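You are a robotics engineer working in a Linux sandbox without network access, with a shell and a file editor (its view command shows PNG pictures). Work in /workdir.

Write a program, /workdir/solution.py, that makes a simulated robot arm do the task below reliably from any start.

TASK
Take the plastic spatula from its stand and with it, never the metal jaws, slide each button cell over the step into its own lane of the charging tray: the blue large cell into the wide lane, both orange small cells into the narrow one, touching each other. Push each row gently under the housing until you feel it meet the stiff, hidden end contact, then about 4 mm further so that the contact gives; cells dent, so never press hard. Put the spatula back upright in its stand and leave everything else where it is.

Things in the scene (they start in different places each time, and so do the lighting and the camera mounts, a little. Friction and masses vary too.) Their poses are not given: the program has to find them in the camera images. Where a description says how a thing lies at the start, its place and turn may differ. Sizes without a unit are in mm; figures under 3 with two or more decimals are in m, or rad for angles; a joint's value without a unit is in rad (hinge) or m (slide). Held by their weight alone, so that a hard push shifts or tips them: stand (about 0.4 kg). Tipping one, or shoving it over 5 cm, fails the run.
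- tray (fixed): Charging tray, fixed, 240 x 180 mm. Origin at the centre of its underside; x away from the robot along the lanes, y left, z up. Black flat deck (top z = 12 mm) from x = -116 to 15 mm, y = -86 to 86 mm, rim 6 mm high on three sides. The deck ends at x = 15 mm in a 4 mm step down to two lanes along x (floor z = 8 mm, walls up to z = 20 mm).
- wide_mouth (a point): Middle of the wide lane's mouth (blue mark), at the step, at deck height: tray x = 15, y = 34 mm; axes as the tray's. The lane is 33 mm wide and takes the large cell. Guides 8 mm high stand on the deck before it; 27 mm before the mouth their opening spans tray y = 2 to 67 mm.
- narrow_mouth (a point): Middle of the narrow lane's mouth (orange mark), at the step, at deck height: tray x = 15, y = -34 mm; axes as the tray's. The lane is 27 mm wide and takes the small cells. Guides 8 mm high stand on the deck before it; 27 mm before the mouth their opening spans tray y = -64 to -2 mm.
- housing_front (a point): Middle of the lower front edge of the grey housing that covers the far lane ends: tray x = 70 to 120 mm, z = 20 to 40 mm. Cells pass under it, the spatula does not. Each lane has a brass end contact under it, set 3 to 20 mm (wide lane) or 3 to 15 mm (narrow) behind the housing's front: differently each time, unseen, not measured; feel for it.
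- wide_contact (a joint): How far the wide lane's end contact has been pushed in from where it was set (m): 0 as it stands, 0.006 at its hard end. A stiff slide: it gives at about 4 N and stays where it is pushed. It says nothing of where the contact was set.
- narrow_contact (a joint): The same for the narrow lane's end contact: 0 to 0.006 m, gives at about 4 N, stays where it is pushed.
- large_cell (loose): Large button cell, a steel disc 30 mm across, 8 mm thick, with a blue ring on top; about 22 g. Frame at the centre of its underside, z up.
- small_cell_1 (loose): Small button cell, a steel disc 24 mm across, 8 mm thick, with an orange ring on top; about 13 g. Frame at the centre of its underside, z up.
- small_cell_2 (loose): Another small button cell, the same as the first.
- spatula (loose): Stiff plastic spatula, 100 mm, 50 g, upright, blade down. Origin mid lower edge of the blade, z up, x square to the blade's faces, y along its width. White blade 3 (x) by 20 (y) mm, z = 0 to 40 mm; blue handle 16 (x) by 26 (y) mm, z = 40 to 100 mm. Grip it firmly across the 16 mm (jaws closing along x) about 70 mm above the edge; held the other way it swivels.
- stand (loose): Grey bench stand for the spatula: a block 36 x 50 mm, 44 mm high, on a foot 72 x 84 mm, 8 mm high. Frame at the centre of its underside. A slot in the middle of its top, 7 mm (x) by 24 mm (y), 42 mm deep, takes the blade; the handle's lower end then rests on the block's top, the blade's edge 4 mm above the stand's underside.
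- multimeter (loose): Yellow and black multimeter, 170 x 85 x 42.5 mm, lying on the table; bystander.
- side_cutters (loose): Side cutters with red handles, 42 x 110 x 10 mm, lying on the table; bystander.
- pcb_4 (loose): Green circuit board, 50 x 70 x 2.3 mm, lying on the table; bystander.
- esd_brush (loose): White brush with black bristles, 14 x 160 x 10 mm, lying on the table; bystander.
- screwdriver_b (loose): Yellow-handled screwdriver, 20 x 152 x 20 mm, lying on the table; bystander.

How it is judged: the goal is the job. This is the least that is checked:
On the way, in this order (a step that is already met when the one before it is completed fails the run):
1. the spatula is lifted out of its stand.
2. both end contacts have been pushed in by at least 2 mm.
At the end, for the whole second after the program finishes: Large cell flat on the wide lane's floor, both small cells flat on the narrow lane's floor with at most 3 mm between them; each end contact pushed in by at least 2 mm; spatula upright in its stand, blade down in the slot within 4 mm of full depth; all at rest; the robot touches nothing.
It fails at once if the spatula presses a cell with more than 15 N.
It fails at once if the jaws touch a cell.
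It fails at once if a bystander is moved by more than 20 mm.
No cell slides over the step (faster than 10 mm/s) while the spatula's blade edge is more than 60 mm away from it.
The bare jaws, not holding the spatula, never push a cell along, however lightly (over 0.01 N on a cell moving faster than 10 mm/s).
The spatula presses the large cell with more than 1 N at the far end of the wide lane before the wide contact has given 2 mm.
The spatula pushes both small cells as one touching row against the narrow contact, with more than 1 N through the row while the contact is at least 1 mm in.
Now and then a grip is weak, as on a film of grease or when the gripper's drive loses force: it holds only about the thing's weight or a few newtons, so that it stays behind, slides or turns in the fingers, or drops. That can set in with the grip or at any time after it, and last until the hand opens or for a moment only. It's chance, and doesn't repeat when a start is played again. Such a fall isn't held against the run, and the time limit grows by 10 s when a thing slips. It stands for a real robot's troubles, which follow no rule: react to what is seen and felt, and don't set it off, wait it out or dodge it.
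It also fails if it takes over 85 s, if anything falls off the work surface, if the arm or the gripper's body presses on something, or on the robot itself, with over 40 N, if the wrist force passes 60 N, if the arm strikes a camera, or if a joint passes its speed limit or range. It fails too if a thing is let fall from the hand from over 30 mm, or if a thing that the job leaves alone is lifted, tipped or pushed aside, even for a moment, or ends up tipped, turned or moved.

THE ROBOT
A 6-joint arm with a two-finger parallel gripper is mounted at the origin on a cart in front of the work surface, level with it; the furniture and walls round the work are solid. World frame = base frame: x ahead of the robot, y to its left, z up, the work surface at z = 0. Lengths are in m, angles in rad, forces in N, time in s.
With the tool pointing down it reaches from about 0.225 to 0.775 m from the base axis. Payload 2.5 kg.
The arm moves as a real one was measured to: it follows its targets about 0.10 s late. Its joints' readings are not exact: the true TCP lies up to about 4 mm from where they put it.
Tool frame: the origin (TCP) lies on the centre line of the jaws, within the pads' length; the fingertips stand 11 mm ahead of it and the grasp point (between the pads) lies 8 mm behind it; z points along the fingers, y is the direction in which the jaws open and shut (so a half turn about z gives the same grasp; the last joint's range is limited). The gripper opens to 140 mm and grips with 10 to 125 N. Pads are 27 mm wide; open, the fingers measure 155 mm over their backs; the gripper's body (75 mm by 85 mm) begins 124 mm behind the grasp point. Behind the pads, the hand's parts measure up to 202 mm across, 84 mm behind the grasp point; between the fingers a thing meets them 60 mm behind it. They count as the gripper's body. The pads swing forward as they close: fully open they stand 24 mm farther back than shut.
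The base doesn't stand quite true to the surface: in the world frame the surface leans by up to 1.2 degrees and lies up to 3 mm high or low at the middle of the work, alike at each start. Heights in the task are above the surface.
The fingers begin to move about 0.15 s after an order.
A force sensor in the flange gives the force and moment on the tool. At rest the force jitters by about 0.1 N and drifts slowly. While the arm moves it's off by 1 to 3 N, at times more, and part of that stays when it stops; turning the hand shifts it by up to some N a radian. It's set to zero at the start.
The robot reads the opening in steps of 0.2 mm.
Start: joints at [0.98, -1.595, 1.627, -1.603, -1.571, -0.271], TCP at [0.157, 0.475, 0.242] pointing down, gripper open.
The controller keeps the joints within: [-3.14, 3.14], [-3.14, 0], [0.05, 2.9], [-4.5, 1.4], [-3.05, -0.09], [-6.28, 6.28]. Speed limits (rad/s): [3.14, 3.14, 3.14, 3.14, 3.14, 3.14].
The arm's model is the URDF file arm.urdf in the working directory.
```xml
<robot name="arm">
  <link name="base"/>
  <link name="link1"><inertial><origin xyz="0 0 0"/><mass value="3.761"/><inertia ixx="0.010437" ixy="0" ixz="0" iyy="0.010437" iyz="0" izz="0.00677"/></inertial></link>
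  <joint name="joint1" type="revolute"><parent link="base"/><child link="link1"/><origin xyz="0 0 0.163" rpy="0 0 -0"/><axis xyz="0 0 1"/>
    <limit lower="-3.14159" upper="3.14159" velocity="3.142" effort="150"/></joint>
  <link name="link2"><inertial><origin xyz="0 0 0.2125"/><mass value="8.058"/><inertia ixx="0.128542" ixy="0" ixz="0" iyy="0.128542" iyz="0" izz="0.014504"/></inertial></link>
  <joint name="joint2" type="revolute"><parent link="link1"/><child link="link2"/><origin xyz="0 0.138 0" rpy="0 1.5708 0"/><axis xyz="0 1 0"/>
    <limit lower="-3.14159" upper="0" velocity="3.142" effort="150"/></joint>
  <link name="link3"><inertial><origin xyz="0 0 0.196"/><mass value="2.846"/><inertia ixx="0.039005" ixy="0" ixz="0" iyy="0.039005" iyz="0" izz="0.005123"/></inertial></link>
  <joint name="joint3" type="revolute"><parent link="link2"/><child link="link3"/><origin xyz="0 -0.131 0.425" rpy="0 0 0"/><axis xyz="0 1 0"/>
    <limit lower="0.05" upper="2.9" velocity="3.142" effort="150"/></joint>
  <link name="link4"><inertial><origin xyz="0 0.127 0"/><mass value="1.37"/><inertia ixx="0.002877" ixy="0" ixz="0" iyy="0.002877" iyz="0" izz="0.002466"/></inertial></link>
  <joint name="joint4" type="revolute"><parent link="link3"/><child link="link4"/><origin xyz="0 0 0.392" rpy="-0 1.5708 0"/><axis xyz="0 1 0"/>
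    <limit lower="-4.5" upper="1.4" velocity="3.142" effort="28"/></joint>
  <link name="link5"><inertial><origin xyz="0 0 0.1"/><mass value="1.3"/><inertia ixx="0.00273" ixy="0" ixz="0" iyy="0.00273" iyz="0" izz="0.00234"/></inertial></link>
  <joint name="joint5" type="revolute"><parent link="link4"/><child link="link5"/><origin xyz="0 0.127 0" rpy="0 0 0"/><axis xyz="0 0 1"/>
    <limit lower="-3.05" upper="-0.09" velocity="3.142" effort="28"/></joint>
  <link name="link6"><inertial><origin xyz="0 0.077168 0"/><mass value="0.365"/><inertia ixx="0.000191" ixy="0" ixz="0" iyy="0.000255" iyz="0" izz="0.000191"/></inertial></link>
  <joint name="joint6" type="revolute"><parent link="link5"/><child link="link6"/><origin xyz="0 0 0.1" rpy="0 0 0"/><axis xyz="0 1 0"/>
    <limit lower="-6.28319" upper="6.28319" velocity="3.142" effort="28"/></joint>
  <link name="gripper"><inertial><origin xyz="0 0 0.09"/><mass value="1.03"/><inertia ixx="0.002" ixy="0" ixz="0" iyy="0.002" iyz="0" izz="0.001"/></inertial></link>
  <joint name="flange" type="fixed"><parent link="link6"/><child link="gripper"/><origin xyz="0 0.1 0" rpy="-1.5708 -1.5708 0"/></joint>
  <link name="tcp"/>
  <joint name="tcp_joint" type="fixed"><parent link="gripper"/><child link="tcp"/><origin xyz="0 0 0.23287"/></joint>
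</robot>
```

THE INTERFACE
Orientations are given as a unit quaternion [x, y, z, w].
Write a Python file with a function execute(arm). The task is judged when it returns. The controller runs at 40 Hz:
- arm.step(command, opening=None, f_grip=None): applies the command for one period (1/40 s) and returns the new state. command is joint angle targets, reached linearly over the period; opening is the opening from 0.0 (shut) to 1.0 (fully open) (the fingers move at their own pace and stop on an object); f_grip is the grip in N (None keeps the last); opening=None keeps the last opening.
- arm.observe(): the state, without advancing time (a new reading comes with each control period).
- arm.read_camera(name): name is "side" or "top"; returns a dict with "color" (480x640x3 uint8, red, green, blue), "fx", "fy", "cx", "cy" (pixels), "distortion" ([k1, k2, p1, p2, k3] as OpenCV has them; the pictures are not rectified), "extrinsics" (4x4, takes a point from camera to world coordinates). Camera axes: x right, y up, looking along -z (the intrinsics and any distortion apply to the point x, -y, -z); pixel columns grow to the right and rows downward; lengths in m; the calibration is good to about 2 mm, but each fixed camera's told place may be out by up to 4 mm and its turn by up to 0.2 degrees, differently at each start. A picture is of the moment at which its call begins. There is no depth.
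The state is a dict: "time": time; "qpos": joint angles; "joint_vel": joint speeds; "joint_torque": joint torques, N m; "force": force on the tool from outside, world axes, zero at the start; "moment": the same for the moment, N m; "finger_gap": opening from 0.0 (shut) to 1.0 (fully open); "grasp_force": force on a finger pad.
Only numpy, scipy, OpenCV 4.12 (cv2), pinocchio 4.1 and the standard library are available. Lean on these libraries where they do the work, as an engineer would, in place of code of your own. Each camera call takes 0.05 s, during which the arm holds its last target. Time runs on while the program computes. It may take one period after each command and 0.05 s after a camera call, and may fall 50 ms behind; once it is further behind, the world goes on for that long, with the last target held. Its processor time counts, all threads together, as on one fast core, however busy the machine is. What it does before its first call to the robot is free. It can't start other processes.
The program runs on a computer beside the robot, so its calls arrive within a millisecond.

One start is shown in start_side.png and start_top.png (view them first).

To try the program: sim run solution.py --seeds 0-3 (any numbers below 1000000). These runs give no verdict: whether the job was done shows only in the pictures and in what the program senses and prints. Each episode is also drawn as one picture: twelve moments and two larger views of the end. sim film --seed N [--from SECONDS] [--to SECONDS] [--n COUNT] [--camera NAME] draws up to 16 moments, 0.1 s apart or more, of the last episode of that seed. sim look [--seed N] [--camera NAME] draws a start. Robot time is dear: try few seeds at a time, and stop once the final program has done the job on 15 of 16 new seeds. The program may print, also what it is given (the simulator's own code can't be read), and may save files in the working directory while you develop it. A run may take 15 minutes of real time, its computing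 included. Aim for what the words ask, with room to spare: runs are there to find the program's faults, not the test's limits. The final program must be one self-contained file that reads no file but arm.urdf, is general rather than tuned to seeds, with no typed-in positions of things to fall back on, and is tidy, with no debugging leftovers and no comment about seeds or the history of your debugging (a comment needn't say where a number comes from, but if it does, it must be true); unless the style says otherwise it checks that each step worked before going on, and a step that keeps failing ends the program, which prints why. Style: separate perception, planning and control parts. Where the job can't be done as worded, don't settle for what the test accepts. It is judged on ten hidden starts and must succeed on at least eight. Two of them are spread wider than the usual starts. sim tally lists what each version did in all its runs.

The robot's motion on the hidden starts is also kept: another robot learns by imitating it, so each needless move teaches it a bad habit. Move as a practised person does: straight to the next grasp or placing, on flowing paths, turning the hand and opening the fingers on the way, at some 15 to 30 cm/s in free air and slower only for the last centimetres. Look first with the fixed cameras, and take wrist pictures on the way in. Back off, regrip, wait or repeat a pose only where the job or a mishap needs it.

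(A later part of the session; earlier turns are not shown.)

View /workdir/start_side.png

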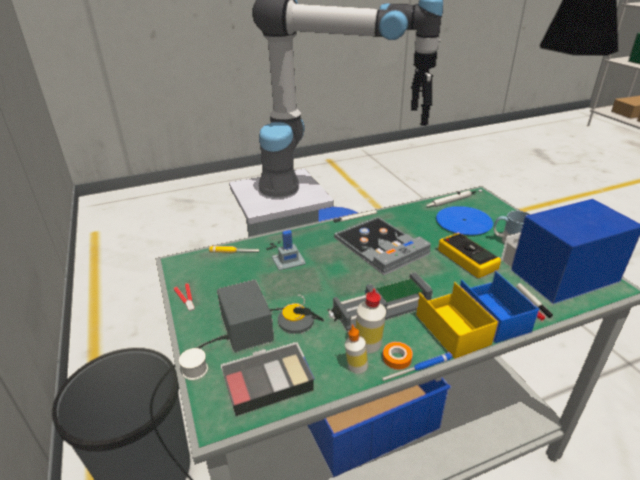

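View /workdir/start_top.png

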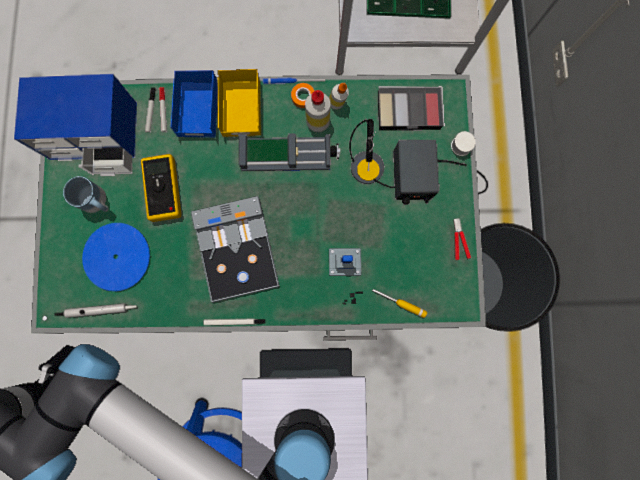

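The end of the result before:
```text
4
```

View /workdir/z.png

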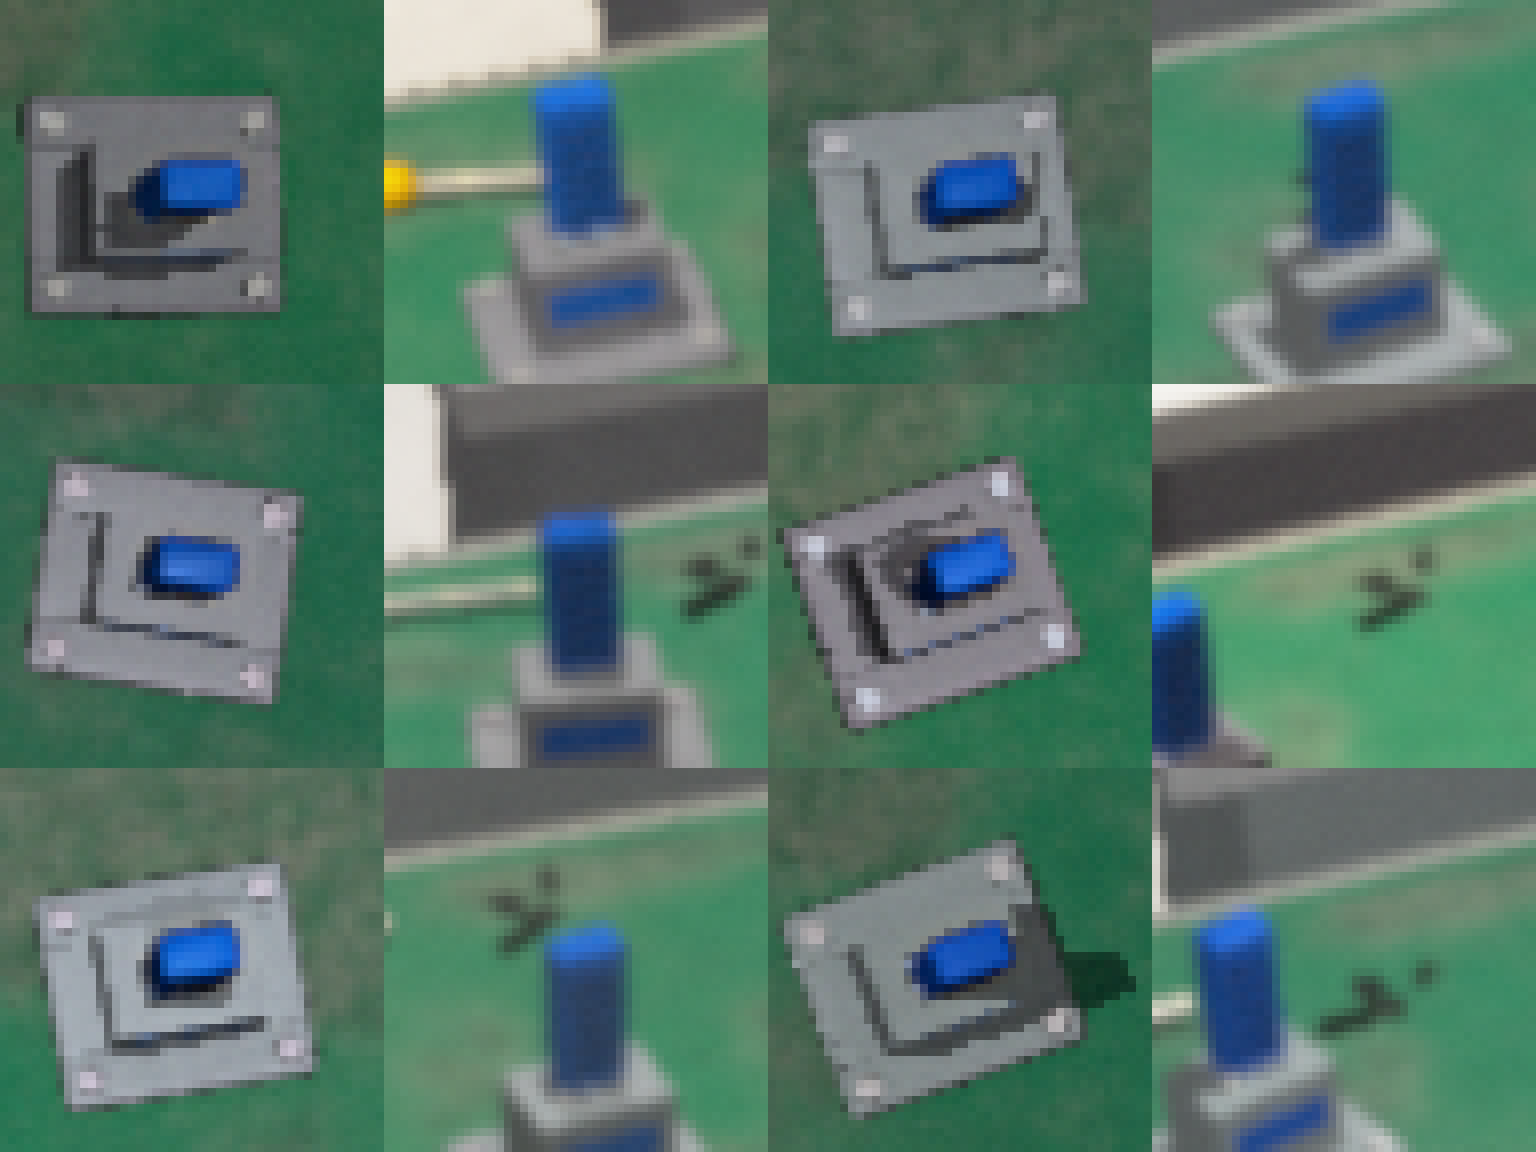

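```bash
cd /workdir; mkdir -p src; cat > src/a_head.py <<'E'
"""Slide three button cells into their charging lanes with a spatula.

Parts: geometry and models, perception, planning, control, and the job itself.
Lengths are in metres and angles in radians unless a name or comment says mm.
"""
import itertools
from dataclasses import dataclass

import cv2
import numpy as np
import pinocchio as pin
from scipy.interpolate import CubicSpline
from scipy.ndimage import gaussian_filter1d
from scipy.spatial.transform import Rotation

cv2.setNumThreads(1)

MM = 1e-3
DT = 1 / 40

BENCH_SLOPE = np.array([0.0, 0.0])
BENCH_HEIGHT = 0.0


class Failure(Exception):
    """A step of the job cannot be done; the message says why."""


# ======================================================================
# Geometry and models
# ======================================================================

def pose(xyz=(0, 0, 0), yaw=0.0, roll=0.0):
    """Transform: turned by roll about x, then by yaw about z, then moved."""
    c, s, cr, sr = np.cos(yaw), np.sin(yaw), np.cos(roll), np.sin(roll)
    return np.array([[c, -s * cr, s * sr, xyz[0]], [s, c * cr, -c * sr, xyz[1]],
                     [0, sr, cr, xyz[2]], [0, 0, 0, 1.0]])


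def apply(T, points):
    return np.asarray(points) @ T[:3, :3].T + T[:3, 3]


def heading(yaw):
    return np.stack([np.cos(yaw), np.sin(yaw)], -1)


def yaw_of(T):
    return np.arctan2(T[1, 0], T[0, 0])


def wrap(angle, period=2 * np.pi):
    return (angle + period / 2) % period - period / 2


# Bench frame: the base frame leaned and raised so that the work surface is z = 0.
BENCH = pose((0, 0, BENCH_HEIGHT))
BENCH[:3, :3] = Rotation.from_rotvec([BENCH_SLOPE[1], -BENCH_SLOPE[0], 0]).as_matrix()


def prism(outline, z0, z1, name):
    """Faces (corners, normal, paint) of an upright prism; anticlockwise outline in mm."""
    ring = np.asarray(outline, float)
    faces = []
    if z1 > z0:
        for a, b in zip(ring, np.roll(ring, -1, 0)):
            normal = np.array([b[1] - a[1], a[0] - b[0], 0.0])
            quadrant = round(np.arctan2(normal[1], normal[0]) / (np.pi / 2)) % 4
            corners = np.array([[*a, z0], [*b, z0], [*b, z1], [*a, z1]])
            faces.append((corners * MM, normal, (name, quadrant)))
    top = np.c_[ring, np.full(len(ring), z1)]
    return faces + [(top * MM, np.array([0, 0, 1.0]), (name, "top"))]


def box(x0, x1, y0, y1, z0, z1, name):
    return prism([(x0, y0), (x1, y0), (x1, y1), (x0, y1)], z0, z1, name)


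def circle(radius, x=0.0, y=0.0, corners=16):
    return radius * heading(np.arange(corners) * 2 * np.pi / corners) + (x, y)


def bar(a, b, width, z0, z1, name):
    a, b = np.array(a, float), np.array(b, float)
    side = np.array([a[1] - b[1], b[0] - a[0]]) / np.linalg.norm(b - a) * width / 2
    return prism([a - side, b - side, b + side, a + side], z0, z1, name)


class Model:
    """Flat-painted faces, listed in the order in which they are drawn."""

    def __init__(self, faces):
        self.paints = list(dict.fromkeys(paint for _, _, paint in faces))
        self.paint = [self.paints.index(paint) + 1 for _, _, paint in faces]
        self.points = np.vstack([corners for corners, _, _ in faces])
        self.normals = np.array([normal for _, normal, _ in faces])
        self.ends = np.cumsum([len(corners) for corners, _, _ in faces])
        self.starts = np.r_[0, self.ends[:-1]]


TRAY = Model(
    box(-120, 120, -90, 90, 0, 8, "body")
    + box(15, 70, -50.5, 55, 8, 8, "lane")
    + box(15, 70, 30, 38, 8, 8, "strip") + box(15, 70, -37, -31, 8, 8, "strip")
    + box(-120, -116, -90, 90, 8, 18, "body") + box(-116, 15, 86, 90, 8, 18, "body")
    + box(-116, 15, -86, 86, 12, 12, "deck")
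    + bar((-12, 68.5), (15, 52), 3, 12, 20, "body") + box(15, 70, 50.5, 90, 8, 20, "body")
    + prism([(-13, 0), (15, -20.5), (70, -20.5), (70, 17.5), (15, 17.5)], 12, 20, "body")
    + bar((-12, -65.5), (15, -49), 3, 12, 20, "body") + box(-116, 15, -90, -86, 8, 18, "body")
    + box(15, 70, -90, -47.5, 8, 20, "body") + box(70, 120, -90, 90, 20, 40, "body")
    + box(120, 120.1, -90, 90, 0, 40, "body") + box(70, 120, -90.1, -90, 0, 40, "body")
    + box(74, 86, 18, 50, 40, 40, "blue") + box(74, 86, -47, -21, 40, 40, "orange"))
HANDLE = [(-8, -11), (-6, -13), (6, -13), (8, -11), (8, 11), (6, 13), (-6, 13), (-8, 11)]
STAND_FACES = (box(-36, 36, -42, 42, 0, 8, "stand") + box(-18, 18, -25, 25, 8, 44, "stand"))
STAND = Model(STAND_FACES + prism(HANDLE, 44, 104, "handle"))
E
cat > src/b_see.py <<'E'


# ======================================================================
# Perception
# ======================================================================

class Picture:
    """One camera picture with its calibration, in the bench frame."""

    def __init__(self, shot):
        self.rgb = shot["color"].astype(np.float32)
        self.K = np.array([[shot["fx"], 0, shot["cx"]], [0, shot["fy"], shot["cy"]], [0, 0, 1]])
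        self.distortion = np.asarray(shot["distortion"], float)
        self.pose = np.linalg.inv(BENCH) @ shot["extrinsics"] @ np.diag([1.0, -1, -1, 1])

    def project(self, points):
        local = (np.asarray(points, float) - self.pose[:3, 3]) @ self.pose[:3, :3]
        pixels, _ = cv2.projectPoints(local.reshape(-1, 1, 3), np.zeros(3), np.zeros(3),
                                      self.K, self.distortion)
        return pixels.reshape(local.shape[:-1] + (2,))

    def locate(self, pixel, height):
        """The point at the given height that shows at this pixel."""
        flat = cv2.undistortPoints(np.array([[pixel]], float), self.K, self.distortion)[0, 0]
        ray = self.pose[:3, :3] @ (*flat, 1.0)
        return self.pose[:3, 3] + ray * (height - self.pose[2, 3]) / ray[2]

    def plan_view(self, frame, xs, ys, height):
        """The picture resampled on a level grid of a frame: rows along x, columns along y."""
        nodes = np.stack(np.meshgrid(np.linspace(xs[0], xs[-1], 17), np.linspace(ys[0], ys[-1], 17),
                                     [height], indexing="ij"), -1)[:, :, 0]
        pixels = self.project(apply(frame, nodes))
        rows, columns = (np.array([np.interp(np.linspace(0, 16, len(v)), range(17), unit)
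                                   for unit in np.eye(17)]) for v in (xs, ys))
        u, v = ((rows.T @ pixels[..., i] @ columns).astype(np.float32) for i in (0, 1))
        return cv2.remap(self.rgb, u, v, cv2.INTER_LINEAR, borderMode=cv2.BORDER_REPLICATE)


class Patch:
    """The part of a picture round a model, in which the model is drawn and compared."""

    def __init__(self, picture, model, T, fine=5, blur=0.6, margin=5):
        self.picture, self.model, self.fine, self.blur = picture, model, fine, blur
        pixels = picture.project(apply(T, model.points))
        self.corner = np.clip(np.floor(pixels.min(0)).astype(int) - margin, 0, (632, 472))
        end = np.clip(np.ceil(pixels.max(0)).astype(int) + margin + 1, self.corner + 8, (640, 480))
        self.window = np.s_[self.corner[1]:end[1], self.corner[0]:end[0]]
        self.rgb = picture.rgb[self.window]
        self.h, self.w = self.rgb.shape[:2]
        cell = np.arange(self.h * self.w, dtype=np.int32).reshape(self.h, self.w)
        self.paints = len(model.paints) + 1
        self.bins = np.kron(cell * self.paints, np.ones((fine, fine), np.int32))

    def cover(self, T):
        """Share of each pixel that each paint covers; paint 0 is the background."""
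        model = self.model
        points = apply(T, model.points)
        pixels = (self.picture.project(points) - self.corner + 0.5) * self.fine - 0.5
        pixels = np.round(pixels * 16).astype(np.int32)
        sight = self.picture.pose[:3, 3] - points[model.starts]
        facing = np.einsum("ij,ij->i", model.normals @ T[:3, :3].T, sight) > 0
        canvas = np.zeros(self.bins.shape, np.uint8)
        for i in np.flatnonzero(facing):
            cv2.fillConvexPoly(canvas, pixels[model.starts[i]:model.ends[i]], model.paint[i], shift=4)
        counts = np.bincount((self.bins + canvas).ravel(), minlength=self.h * self.w * self.paints)
        shares = counts.reshape(self.h, self.w, -1).astype(np.float32) / self.fine ** 2
        return cv2.GaussianBlur(shares, (5, 5), self.blur).reshape(self.h * self.w, -1)


@dataclass
class Fit:
    values: np.ndarray
    error: float
    colours: dict


def fit_model(picture, model, place, values, steps, rounds=5, **options):
    """Adjust the values of place(values) until the drawn model matches the picture.

    The paints' colours are solved for as well, so the lighting need not be known.
    steps are changes of the values that move the model by about half a pixel.
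    """
    values, steps = np.array(values, float), np.asarray(steps, float)
    patch = Patch(picture, model, place(values), **options)
    seen = patch.rgb.reshape(-1, 3)
    for count in range(rounds + 1):
        cover = patch.cover(place(values))
        inside = (cover[:, 0] < 0.5).reshape(patch.h, patch.w).astype(np.uint8)
        used = np.flatnonzero(cv2.dilate(inside, np.ones((5, 5), np.uint8)))
        basis, weight = cover[used].astype(float), np.ones(len(used))
        for _ in range(3):
            weighted = basis * weight[:, None]
            solver = np.linalg.solve(weighted.T @ basis + 1e-3 * np.eye(patch.paints), weighted.T)
            colours = solver @ seen[used]
            residual = seen[used] - basis @ colours
            miss = np.linalg.norm(residual, axis=1)
            weight = 1 / (1 + (miss / 35) ** 2)
        if count == rounds:
            break
        slopes = []
        for step in np.diag(steps):
            change = patch.cover(place(values + step / 2)) - patch.cover(place(values - step / 2))
            slope = change[used] @ colours
            slopes.append((slope - basis @ (solver @ slope)).ravel())
        J = np.array(slopes)
        JW = J * np.repeat(weight, 3)
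        move = np.linalg.solve(JW @ J.T + np.eye(len(steps)), JW @ residual.ravel())
        values += np.clip(move * 1.3, -3, 3) * steps
        if np.abs(move).max() < 0.04:
            break
    fit_model.last = patch, cover @ colours
    return Fit(values, miss.mean(), dict(zip(model.paints, colours[1:])))


def on_bench(values):
    return pose((values[0], values[1], 0), values[2])


def search_tray(top):
    """Rough tray pose (x, y, yaw) by matching its light and dark pattern."""
    pitch = 5 * MM
    xs, ys = np.arange(0.12, 0.85, pitch), np.arange(-0.65, 0.65, pitch)
    view = top.plan_view(np.eye(4), xs, ys, 16 * MM).max(2)
    shades = {"deck": 35, "lane": 200, "strip": 200, "blue": 190, "orange": 210, "body": 125}
    best = (-1, None)
    for yaw in np.radians(np.arange(-60, 61, 6)):
        pattern = np.zeros((64 * 4, 64 * 4), np.float32)
        points = apply(pose(yaw=yaw), TRAY.points)[:, 1::-1] / pitch * 4 + 127.5
        for a, b, paint in zip(TRAY.starts, TRAY.ends, TRAY.paint):
            name, side = TRAY.paints[paint - 1]
            if side == "top":
                cv2.fillConvexPoly(pattern, np.round(points[a:b]).astype(np.int32), shades[name])
        pattern[pattern == 0] = 110
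        pattern = cv2.resize(pattern, (64, 64), interpolation=cv2.INTER_AREA)[6:-6, 8:-8]
        _, score, _, (j, i) = cv2.minMaxLoc(cv2.matchTemplate(view, pattern, cv2.TM_CCOEFF_NORMED))
        if score > best[0]:
            best = (score, (xs[i] + 25.5 * pitch, ys[j] + 23.5 * pitch, yaw))
    search_tray.score = best[0]
    if best[0] < 0.45:
        raise Failure("the tray is not to be seen")
    return best[1]


def blueness(rgb):
    return (rgb[..., 2] - np.maximum(rgb[..., 0], rgb[..., 1])) / (rgb[..., 2] + 20)


def search_stand(top, tray):
    """Rough stand pose (x, y, yaw): a handle-sized blue blob on a grey foot."""
    _, _, stats, centres = cv2.connectedComponentsWithStats((blueness(top.rgb) > 0.25).astype(np.uint8))
    grid = np.arange(-60, 61, 2) * MM
    best = (0.0, None)
    for area, centre in zip(stats[1:, cv2.CC_STAT_AREA], centres[1:]):
        spot = top.locate(centre, 85 * MM) * (1, 1, 0)
        on_tray = np.all(np.abs(apply(np.linalg.inv(tray), spot)[:2]) < (0.13, 0.10))
        if not 35 < area < 220 or on_tray or not 0.22 < np.linalg.norm(spot) < 0.78:
            continue
        view = top.plan_view(pose(spot), grid, grid, 8 * MM)
        not_green = (2 * view[..., 1] - view[..., 0] - view[..., 2]) / (view.sum(2) + 30) < 0.06
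        for yaw in np.radians(np.arange(-90, 90, 5)):
            along = np.abs(np.add.outer(grid * np.cos(yaw), grid * np.sin(yaw)))
            across = np.abs(np.add.outer(-grid * np.sin(yaw), grid * np.cos(yaw)))
            outside = np.maximum(along - 36 * MM, across - 42 * MM)
            score = not_green[outside < 0].mean() - not_green[(outside > 0) & (outside < 8 * MM)].mean()
            if score > best[0]:
                best = (score, (spot[0], spot[1], yaw))
    search_stand.score = best[0]
    if best[0] < 0.4:
        raise Failure("the spatula is not to be seen in its stand")
    return best[1]
E
cat > t1.py <<'E'
exec(open('src/a_head.py').read()+open('src/b_see.py').read())
import glob,pickle,time
np.set_printoptions(precision=2,suppress=True)
V=[];V2=[];R=[]
for f in sorted(glob.glob('data/g*')):
    d=pickle.load(open(f,'rb')); top,side=Picture(d['top'][0]),Picture(d['side'][0])
    t=time.time(); g=search_tray(top); t1=time.time()
    a=fit_model(top,TRAY,on_bench,g,[1.3e-3,1.3e-3,.01],rounds=8,fine=4,blur=.45); r=[fit_model.last];t2=time.time()
    b=fit_model(side,TRAY,on_bench,a.values,[2e-3,1.3e-3,.012],rounds=8,fine=4,blur=.8); r.append(fit_model.last)
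    s=search_stand(top,on_bench(a.values))
    c=fit_model(top,STAND,on_bench,s,[1.3e-3,1.3e-3,.03],rounds=8,blur=.45); r.append(fit_model.last)
    e=fit_model(side,STAND,on_bench,c.values,[2e-3,1.3e-3,.04],rounds=8,blur=.8); r.append(fit_model.last)
    k=np.array([1e3,1e3,57.3])
    print('%.2f %.2f'%(search_tray.score,search_stand.score),g*k,a.values*k,(b.values-a.values)*k,'|',s*k,c.values*k,(e.values-c.values)*k,np.array([a.error,b.error,c.error,e.error]),np.array([t1-t,t2-t1,time.time()-t]))
    V.append(top.plan_view(on_bench(a.values),np.arange(130,-130,-.25)*MM,np.arange(100,-100,-.25)*MM,.02))
    V2.append(top.plan_view(on_bench(a.values),np.arange(130,-130,-.25)*MM,np.arange(100,-100,-.25)*MM,.04))
    R.append(np.hstack([cv2.resize(x,(200,200),interpolation=0) for p,m in r for x in (p.rgb,m.reshape(p.rgb.shape).astype('f4'))]))
o=[]
for v in (V,V2):
    v=np.mean(v,0); v[40::80,::4]=(255,0,0); v[::4,0::80]=(255,0,0); o.append(v)
cv2.imwrite('z.png',np.hstack(o)[...,::-1]); cv2.imwrite('m.png',np.vstack(R)[...,::-1])
E
python t1.py
```

View /workdir/z.png

View /workdir/m.png

```text
0.79 0.97 [502.5 132.5  12. ] [500.69 134.33  11.51] [ 9.93 -6.72 -0.46] | [ 446.99 -228.52    0.  ] [ 447.82 -229.79   -0.72] [ 4.22 -4.85 -0.05] [20.23 20.1  21.29 18.6 ] [0.02 0.07 0.17]
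0.73 0.91 [532.5 192.5 -12. ] [533.91 190.76 -12.23] [ 0.67 -0.06 -0.02] | [ 487.86 -142.07   10.  ] [ 488.63 -143.35    7.87] [-2.96  1.74 -0.37] [20.56 21.9  17.41 18.9 ] [0.02 0.06 0.16]
0.69 0.95 [467.5 147.5   0. ] [469.3  147.6    2.16] [10.33  0.47 -0.32] | [ 432.03 -183.8   -10.  ] [ 432.26 -184.75   -8.96] [ 3.84  4.29 -1.58] [21.82 21.48 17.98 15.98] [0.02 0.08 0.21]
0.78 0.94 [537.5 157.5  -6. ] [539.47 157.14  -5.32] [ 2.04 -2.39  0.15] | [ 463.21 -203.19   15.  ] [ 463.92 -203.37   16.36] [-0.6  -3.13 -0.35] [21.2  24.65 25.5  22.49] [0.02 0.06 0.17]
0.80 0.92 [537.5 172.5 -12. ] [537.53 173.49 -10.71] [ 7.68 -5.8   0.36] | [ 495.31 -131.65    5.  ] [ 495.22 -132.67    7.26] [ 5.99 -5.63 -0.09] [21.93 18.46 24.05 15.57] [0.02 0.06 0.14]
0.72 0.92 [502.5 107.5 -12. ] [504.22 106.67 -10.35] [ 7.36 -4.84  0.27] | [ 452.72 -202.11   20.  ] [ 453.27 -203.51   18.05] [ 7.21 -1.04 -0.46] [24.06 24.74 26.27 27.38] [0.02 0.07 0.18]
[ WARN:0@1.792] global loadsave.cpp:1063 imwrite_ Unsupported depth image for selected encoder is fallbacked to CV_8U.
```

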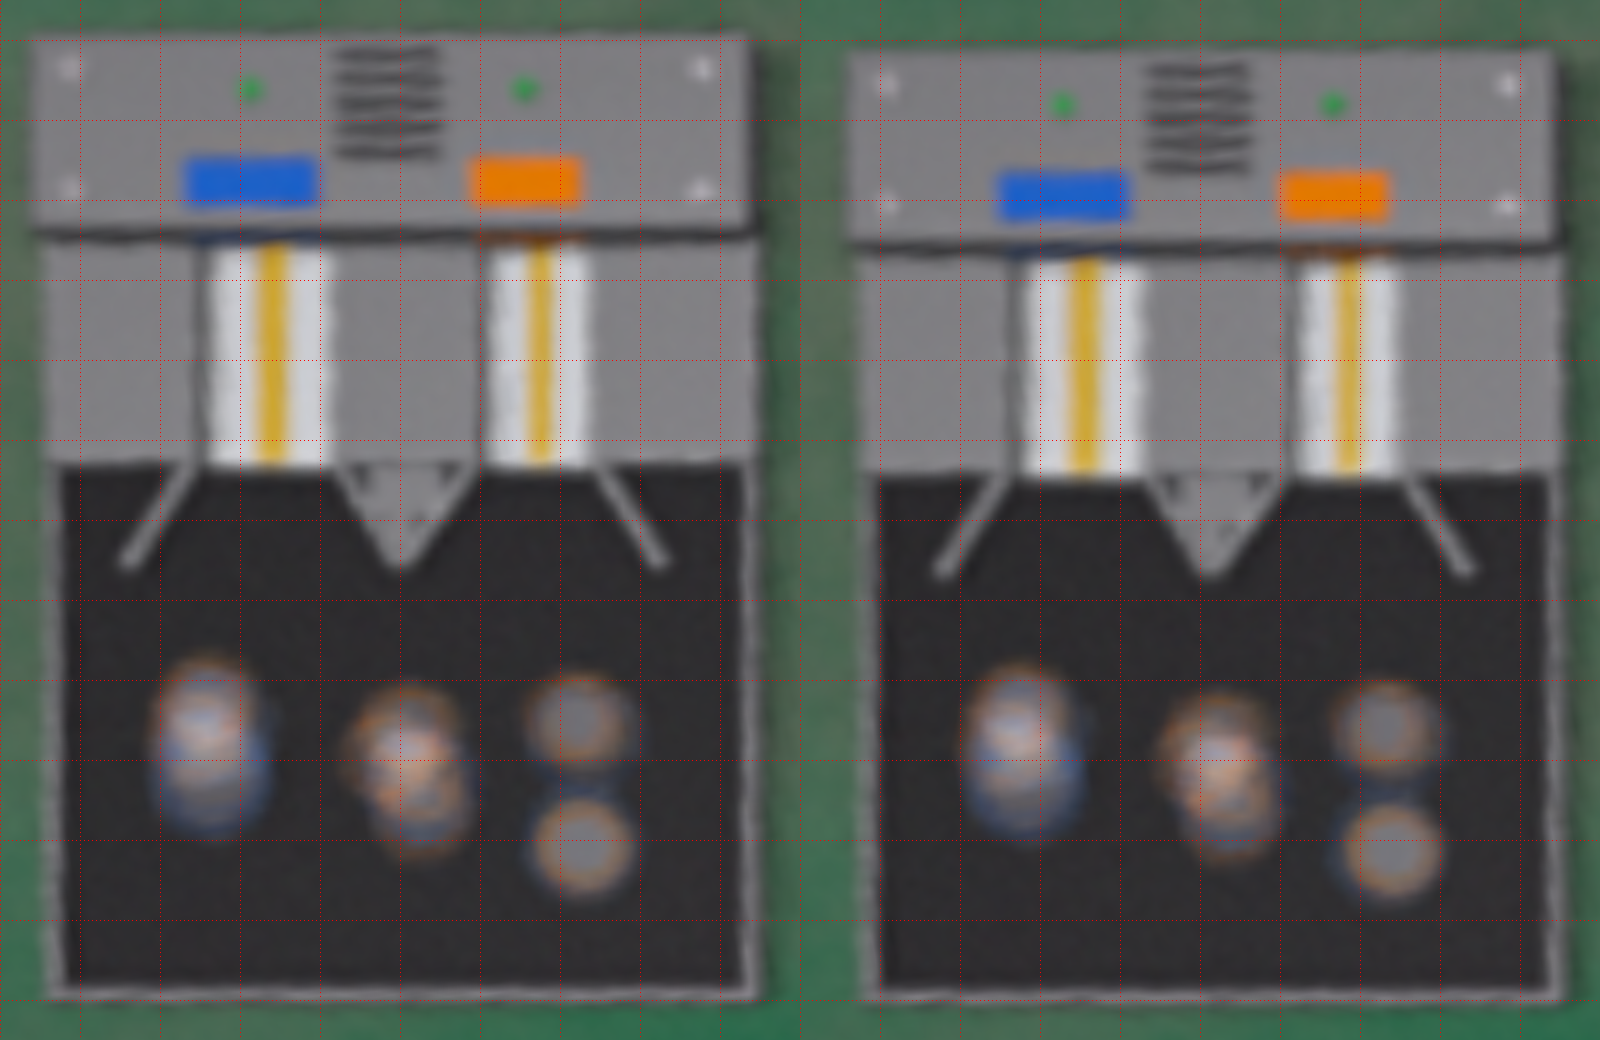

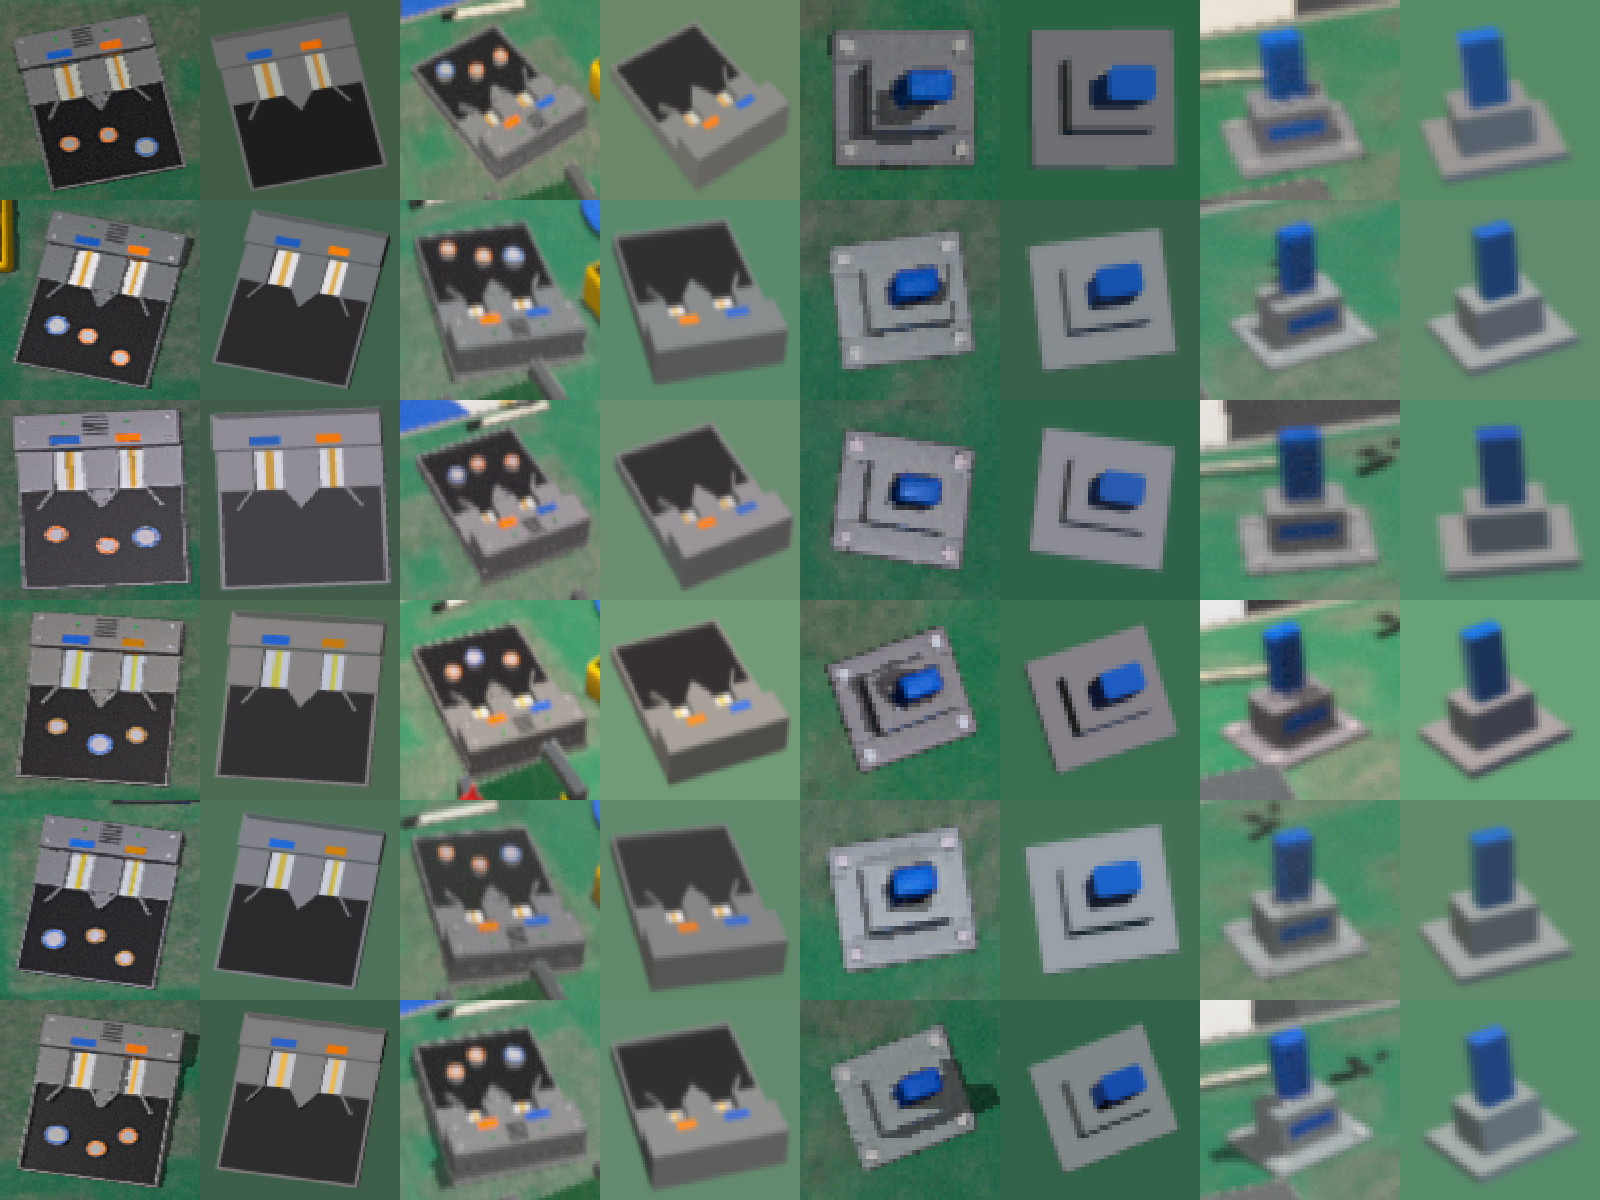

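```bash
cd /workdir; python - <<'E'
s=open('src/a_head.py').read()
i=s.index('TRAY = Model(')
s=s[:i]+'''TRAY = Model(
    box(-120, 120, -90, 90, 0, 8, "base") + box(15, 70, -50.5, 55, 8, 8, "lane")
    + box(15, 70, 30, 38, 8, 8, "strip") + box(15, 70, -37, -31, 8, 8, "strip")
    + box(-120, -116, -90, 90, 8, 18, "rim") + box(-116, 15, 86, 90, 8, 18, "rim")
    + box(-116, 15, -86, 86, 12, 12, "deck")
    + bar((-12, 68.5), (15, 52), 3, 12, 20, "wall") + box(15, 70, 50.5, 90, 8, 20, "wall")
    + prism([(-13, 0), (15, -20.5), (70, -20.5), (70, 17.5), (15, 17.5)], 12, 20, "wall")
    + bar((-12, -65.5), (15, -49), 3, 12, 20, "wall") + box(-116, 15, -90, -86, 8, 18, "rim")
    + box(15, 70, -90, -47.5, 8, 20, "wall") + box(70, 120, -90, 90, 8, 20, "wall")
    + box(70, 120, -90, 90, 20, 40, "housing") + box(88, 116, -13, 13, 40, 40, "vent")
    + box(76, 88, 17.5, 50.5, 40, 40, "blue") + box(76, 88, -47.5, -20.5, 40, 40, "orange"))
HANDLE = [(-8, -9), (-4, -13), (4, -13), (8, -9), (8, 9), (4, 13), (-4, 13), (-8, 9)]
STAND_FACES = box(-36, 36, -42, 42, 0, 8, "foot") + box(-18, 18, -25, 25, 8, 44, "block")
STAND = Model(STAND_FACES + prism(HANDLE, 44, 103, "handle"))
'''
open('src/a_head.py','w').write(s)
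s=open('src/b_see.py').read()
s=s.replace('"orange": 210, "body": 125}','"orange": 210}').replace("shades[name])","shades.get(name, 125))")
open('src/b_see.py','w').write(s)
E
python t1.py 2>/dev/null
cat > src/d_ctl.py <<'E'


# ======================================================================
# Control
# ======================================================================

class Robot:
    """The arm, commanded by (x, y, z, yaw) of its grasp point with the fingers pointing down.

    The hand frame has z up and x along the line in which the jaws close.
    """

    def __init__(self, arm):
        self.model = pin.buildModelFromUrdf("arm.urdf")
        self.data = self.model.createData()
        self.tcp = self.model.getFrameId("tcp")
        self.arm = arm
        self.state = arm.observe()
        self.q = np.array(self.state["qpos"])
        self.hand_to_tcp = np.array([[0, 1, 0, 0], [1, 0, 0, 0], [0, 0, -1, -8 * MM], [0, 0, 0, 1.0]])
        if abs(yaw_of(self.hand())) > np.pi / 2:
            self.hand_to_tcp = pose(yaw=np.pi) @ self.hand_to_tcp
        self.target = np.r_[self.hand()[:3, 3], yaw_of(self.hand())]
        self.log = []

    def hand(self):
        """Measured pose of the hand in the bench frame."""
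        pin.framesForwardKinematics(self.model, self.data, np.asarray(self.state["qpos"]))
        return np.linalg.inv(BENCH) @ self.data.oMf[self.tcp].homogeneous @ np.linalg.inv(self.hand_to_tcp)

    def joints_for(self, hand):
        goal, q = pin.SE3(BENCH @ hand @ self.hand_to_tcp), self.q.copy()
        for _ in range(20):
            J = pin.computeFrameJacobian(self.model, self.data, q, self.tcp, pin.LOCAL)
            pin.framesForwardKinematics(self.model, self.data, q)
            error = pin.log6(self.data.oMf[self.tcp].actInv(goal)).vector
            if np.abs(error).max() < 1e-6:
                return q
            q += np.linalg.solve(J, error)
        raise Failure("a pose is out of the arm's reach")

    def step(self, target=None, opening=None, grip=None):
        if target is not None:
            self.target = np.array(target)
            q = self.joints_for(pose(target[:3], target[3]))
            self.q += (q - self.q) / max(1, np.abs(q - self.q).max() / (2.5 * DT))
        self.state = self.arm.step(self.q, opening, grip)
        s, h = self.state, self.hand()
        self.log.append(np.r_[s["time"], self.target, h[:3, 3], yaw_of(h), s["force"], s["moment"], s["finger_gap"] * 140, s["grasp_force"]])

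    def wait(self, seconds):
        for _ in range(round(seconds / DT)):
            self.step()
E
cat > src/c_plan.py <<'E'


# ======================================================================
# Planning
# ======================================================================

TURN_ARM = np.array([1, 1, 1, 0.12])


def rounded(points, radii):
    """Dense path through (x, y, z, yaw) points, each inner corner cut by its radius."""
    points = np.asarray(points, float)
    path = [points[:1]]
    t = np.linspace(0, 1, 25)[:, None]
    for a, b, c, radius in zip(points, points[1:], points[2:], radii):
        reach = [min(radius / max(np.linalg.norm((p - b) * TURN_ARM), 1e-9), 1) for p in (a, c)]
        start = b + (a - b) * min(reach[0], np.linalg.norm(path[-1][-1] - b) / max(np.linalg.norm(a - b), 1e-9))
        end = b + (c - b) * min(reach[1], 0.5)
        path.append((1 - t) ** 2 * start + 2 * t * (1 - t) * b + t ** 2 * end)
    return np.vstack(path + [points[-1:]])


def timed(path, speed, start_speed=0.0, end_speed=0.0, acceleration=0.9):
    """One point of the path for each control period; speed is a limit or a function of the points."""
    lengths = np.r_[0, np.cumsum(np.linalg.norm(np.diff(path, axis=0) * TURN_ARM, axis=1))]
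    if lengths[-1] < 1e-5:
        return path[-1:]
    s = np.linspace(0, lengths[-1], max(int(lengths[-1] / (0.5 * MM)), 8))
    points = np.column_stack([np.interp(s, lengths, column) for column in path.T])
    tangent = np.gradient(gaussian_filter1d(points * TURN_ARM, 3, axis=0, mode="nearest"), s, axis=0)
    tangent /= np.linalg.norm(tangent, axis=1, keepdims=True) + 1e-9
    bend = np.linalg.norm(np.gradient(tangent, s, axis=0), axis=1)
    square = np.minimum((speed(points) if callable(speed) else speed) ** 2, acceleration / (bend + 1e-6))
    square[[0, -1]] = start_speed ** 2, end_speed ** 2
    gain = 2 * acceleration * s
    square = np.minimum.accumulate(square - gain) + gain
    square = np.minimum.accumulate((square + gain)[::-1])[::-1] - gain
    v = np.sqrt(np.maximum(square, 0))
    times = np.r_[0, np.cumsum(2 * np.diff(s) / (v[1:] + v[:-1]))]
    ticks = np.linspace(0, times[-1], int(np.ceil(times[-1] / DT)) + 1)[1:]
    return np.column_stack([np.interp(ticks, times, column) for column in points.T])
E
cat > src/probe.py <<'E'

def execute(arm):
    import pickle,os
    np.set_printoptions(precision=2,suppress=True)
    r=Robot(arm); D={'shots':[]}
    def shot(tag):
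        for n in('side','top'): D['shots'].append((tag,n,r.state['time'],r.hand(),arm.read_camera(n)))
    shot('start')
    side,top=Picture(D['shots'][0][4]),Picture(D['shots'][1][4])
    a=fit_model(top,TRAY,on_bench,search_tray(top),[1.3e-3,1.3e-3,.01],rounds=8,fine=4,blur=.45)
    c=fit_model(top,STAND,on_bench,search_stand(top,on_bench(a.values)),[1.3e-3,1.3e-3,.03],rounds=8,blur=.45)
    T=on_bench(a.values); x,y,w=c.values; print(r.target,a.values,c.values)
    D['tray']=a.values;D['stand']=c.values
    def go(pts,rad,v):
        for p in timed(rounded([r.target]+pts,rad),v): r.step(p)
    def touch(tag,v=.006):
        f=[]
        for i in range(200):
            r.step(r.target-(0,0,v*DT,0)); f.append(r.state['force'][2])
            if i>12 and f[-1]-np.median(f[-12:-3])>2.0: break
        h=r.hand()[:3,3]; print(tag,r.state['time'],h*1e3); D.setdefault('touch',[]).append(h)
        r.step(np.r_[h+(0,0,.0015),r.target[3]]); r.wait(.3); shot(tag)
    try:
        r.step(opening=.33,grip=80)
        go([[x,y,.2,w],[x,y,.072,w]],[.08],lambda p:np.clip((p[:,2]-.072)*4+.04,0,.3))
        r.wait(.3); shot('pre'); r.step(opening=0); r.wait(1.0); shot('grip')
        go([[x,y,.14,w]],[],.1); r.wait(.3); shot('lift')
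        def at(u,v,z,yw=0): return np.r_[apply(T,np.array([u,v,z+70])*MM),a.values[2]+yw]
        for u,v,z,yw in[(-102,-65,12,0),(-102,65,12,0),(-6,34,12,0),(-6,-34,12,0),(-6,-34,12,-1.2),(-6,-34,12,.7)]:
            up=r.target.copy(); up[2]=max(up[2],.11); o=at(u,v,40,yw); o[2]=up[2]
            go([up,o,at(u,v,z+3,yw)],[.015,.015],.25); touch('deck%d_%d'%(u,v))
        for o in([.56,-.03],[x+.075,y-.02],[x-.01,y+.09]):
            up=r.target.copy(); up[2]=.15
            go([up,[*o,.15,0],[*o,.075,0]],[.03,.03],.25); touch('table')
        up=r.target.copy(); up[2]=.14
        go([up,[x,y,.14,w],[x,y,.12,w]],[.02,.015],.2); r.wait(.2); shot('over')
        for p in timed(np.array([r.target,[x,y,.073,w]]),.02):
            r.step(p)
            if r.state['force'][2]>8: break
        r.step(opening=.33); r.wait(.6); shot('end')
    finally:
        D['log']=np.array(r.log); pickle.dump(D,open('data/p%d.pkl'%len(os.listdir('data')),'wb'))
E
cat src/a_head.py src/b_see.py src/c_plan.py src/d_ctl.py src/probe.py > probe.py; sim run probe.py --seeds 0; ls data
```

```text
0.79 0.97 [502.5 132.5  12. ] [499.89 134.24  11.41] [ 9.92 -6.63 -0.48] | [ 446.99 -228.52    0.  ] [ 447.21 -229.59   -0.65] [ 4.38 -5.03  0.  ] [17.59 16.64 20.23 16.8 ] [0.02 0.09 0.23]
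0.74 0.91 [532.5 192.5 -12. ] [533.72 190.84 -12.25] [-0.01  0.48 -0.16] | [ 487.86 -142.07   10.  ] [ 488.54 -143.05    7.78] [-3.4   1.51 -0.  ] [19.05 17.5  16.57 17.04] [0.02 0.08 0.22]
0.70 0.95 [467.5 147.5   0. ] [468.88 147.58   2.22] [10.3   0.23 -0.58] | [ 432.03 -183.8   -10.  ] [ 432.24 -184.8    -9.28] [ 3.4   4.21 -0.99] [19.13 17.52 16.13 13.8 ] [0.02 0.12 0.24]
0.79 0.94 [537.5 157.5  -6. ] [539.08 157.2   -5.39] [ 1.73 -2.45  0.13] | [ 463.21 -203.19   15.  ] [ 463.72 -203.51   16.94] [-1.01 -2.74 -0.36] [18.87 21.12 24.47 18.45] [0.02 0.07 0.16]
0.81 0.92 [537.5 172.5 -12. ] [537.19 173.63 -10.69] [ 7.03 -5.84  0.3 ] | [ 495.31 -131.65    5.  ] [ 495.21 -132.63    6.82] [ 5.4  -5.46  0.02] [19.67 15.33 22.22 13.24] [0.02 0.1  0.21]
0.73 0.92 [502.5 107.5 -12. ] [503.78 106.69 -10.32] [ 7.16 -3.89 -0.13] | [ 452.72 -202.11   20.  ] [ 453.18 -203.29   17.43] [ 6.95 -1.55  0.49] [22.4  19.89 26.41 24.82] [0.02 0.12 0.24]
seed 0: ran (42.84 s, 0.14 s of it while the program computed)
  peaks (forces smoothed over 0.04 s; joint_speed as a share of its limit): {'wrist_N': 5.44, 'joint_speed': 0.65}
  printed:
    [ 0.16  0.47  0.25 -0.32] [ 0.53  0.19 -0.21] [ 0.49 -0.14  0.14]
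    deck-102_-65 9.8417 [420.21 148.93  75.21]
    deck-102_65 13.4417 [447.8  276.    73.92]
    deck-6_34 16.6167 [535.03 225.34  75.67]
    deck-6_-34 19.5667 [520.64 158.89  76.32]
    deck-6_-34 22.7917 [520.62 158.88  76.42]
    deck-6_-34 26.3667 [520.65 158.88  76.32]
    table 29.9417 [559.98 -30.    67.46]
    table 32.9417 [ 563.46 -163.01   69.46]
    table 36.4167 [478.44 -52.99  66.72]
seed 0 drawn, picture: /workdir/pics/film_7_0.png
1 run
g0_889.pkl
g1_890.pkl
g2_1065.pkl
g3_1063.pkl
g4_1062.pkl
g5_1061.pkl
p6.pkl
```

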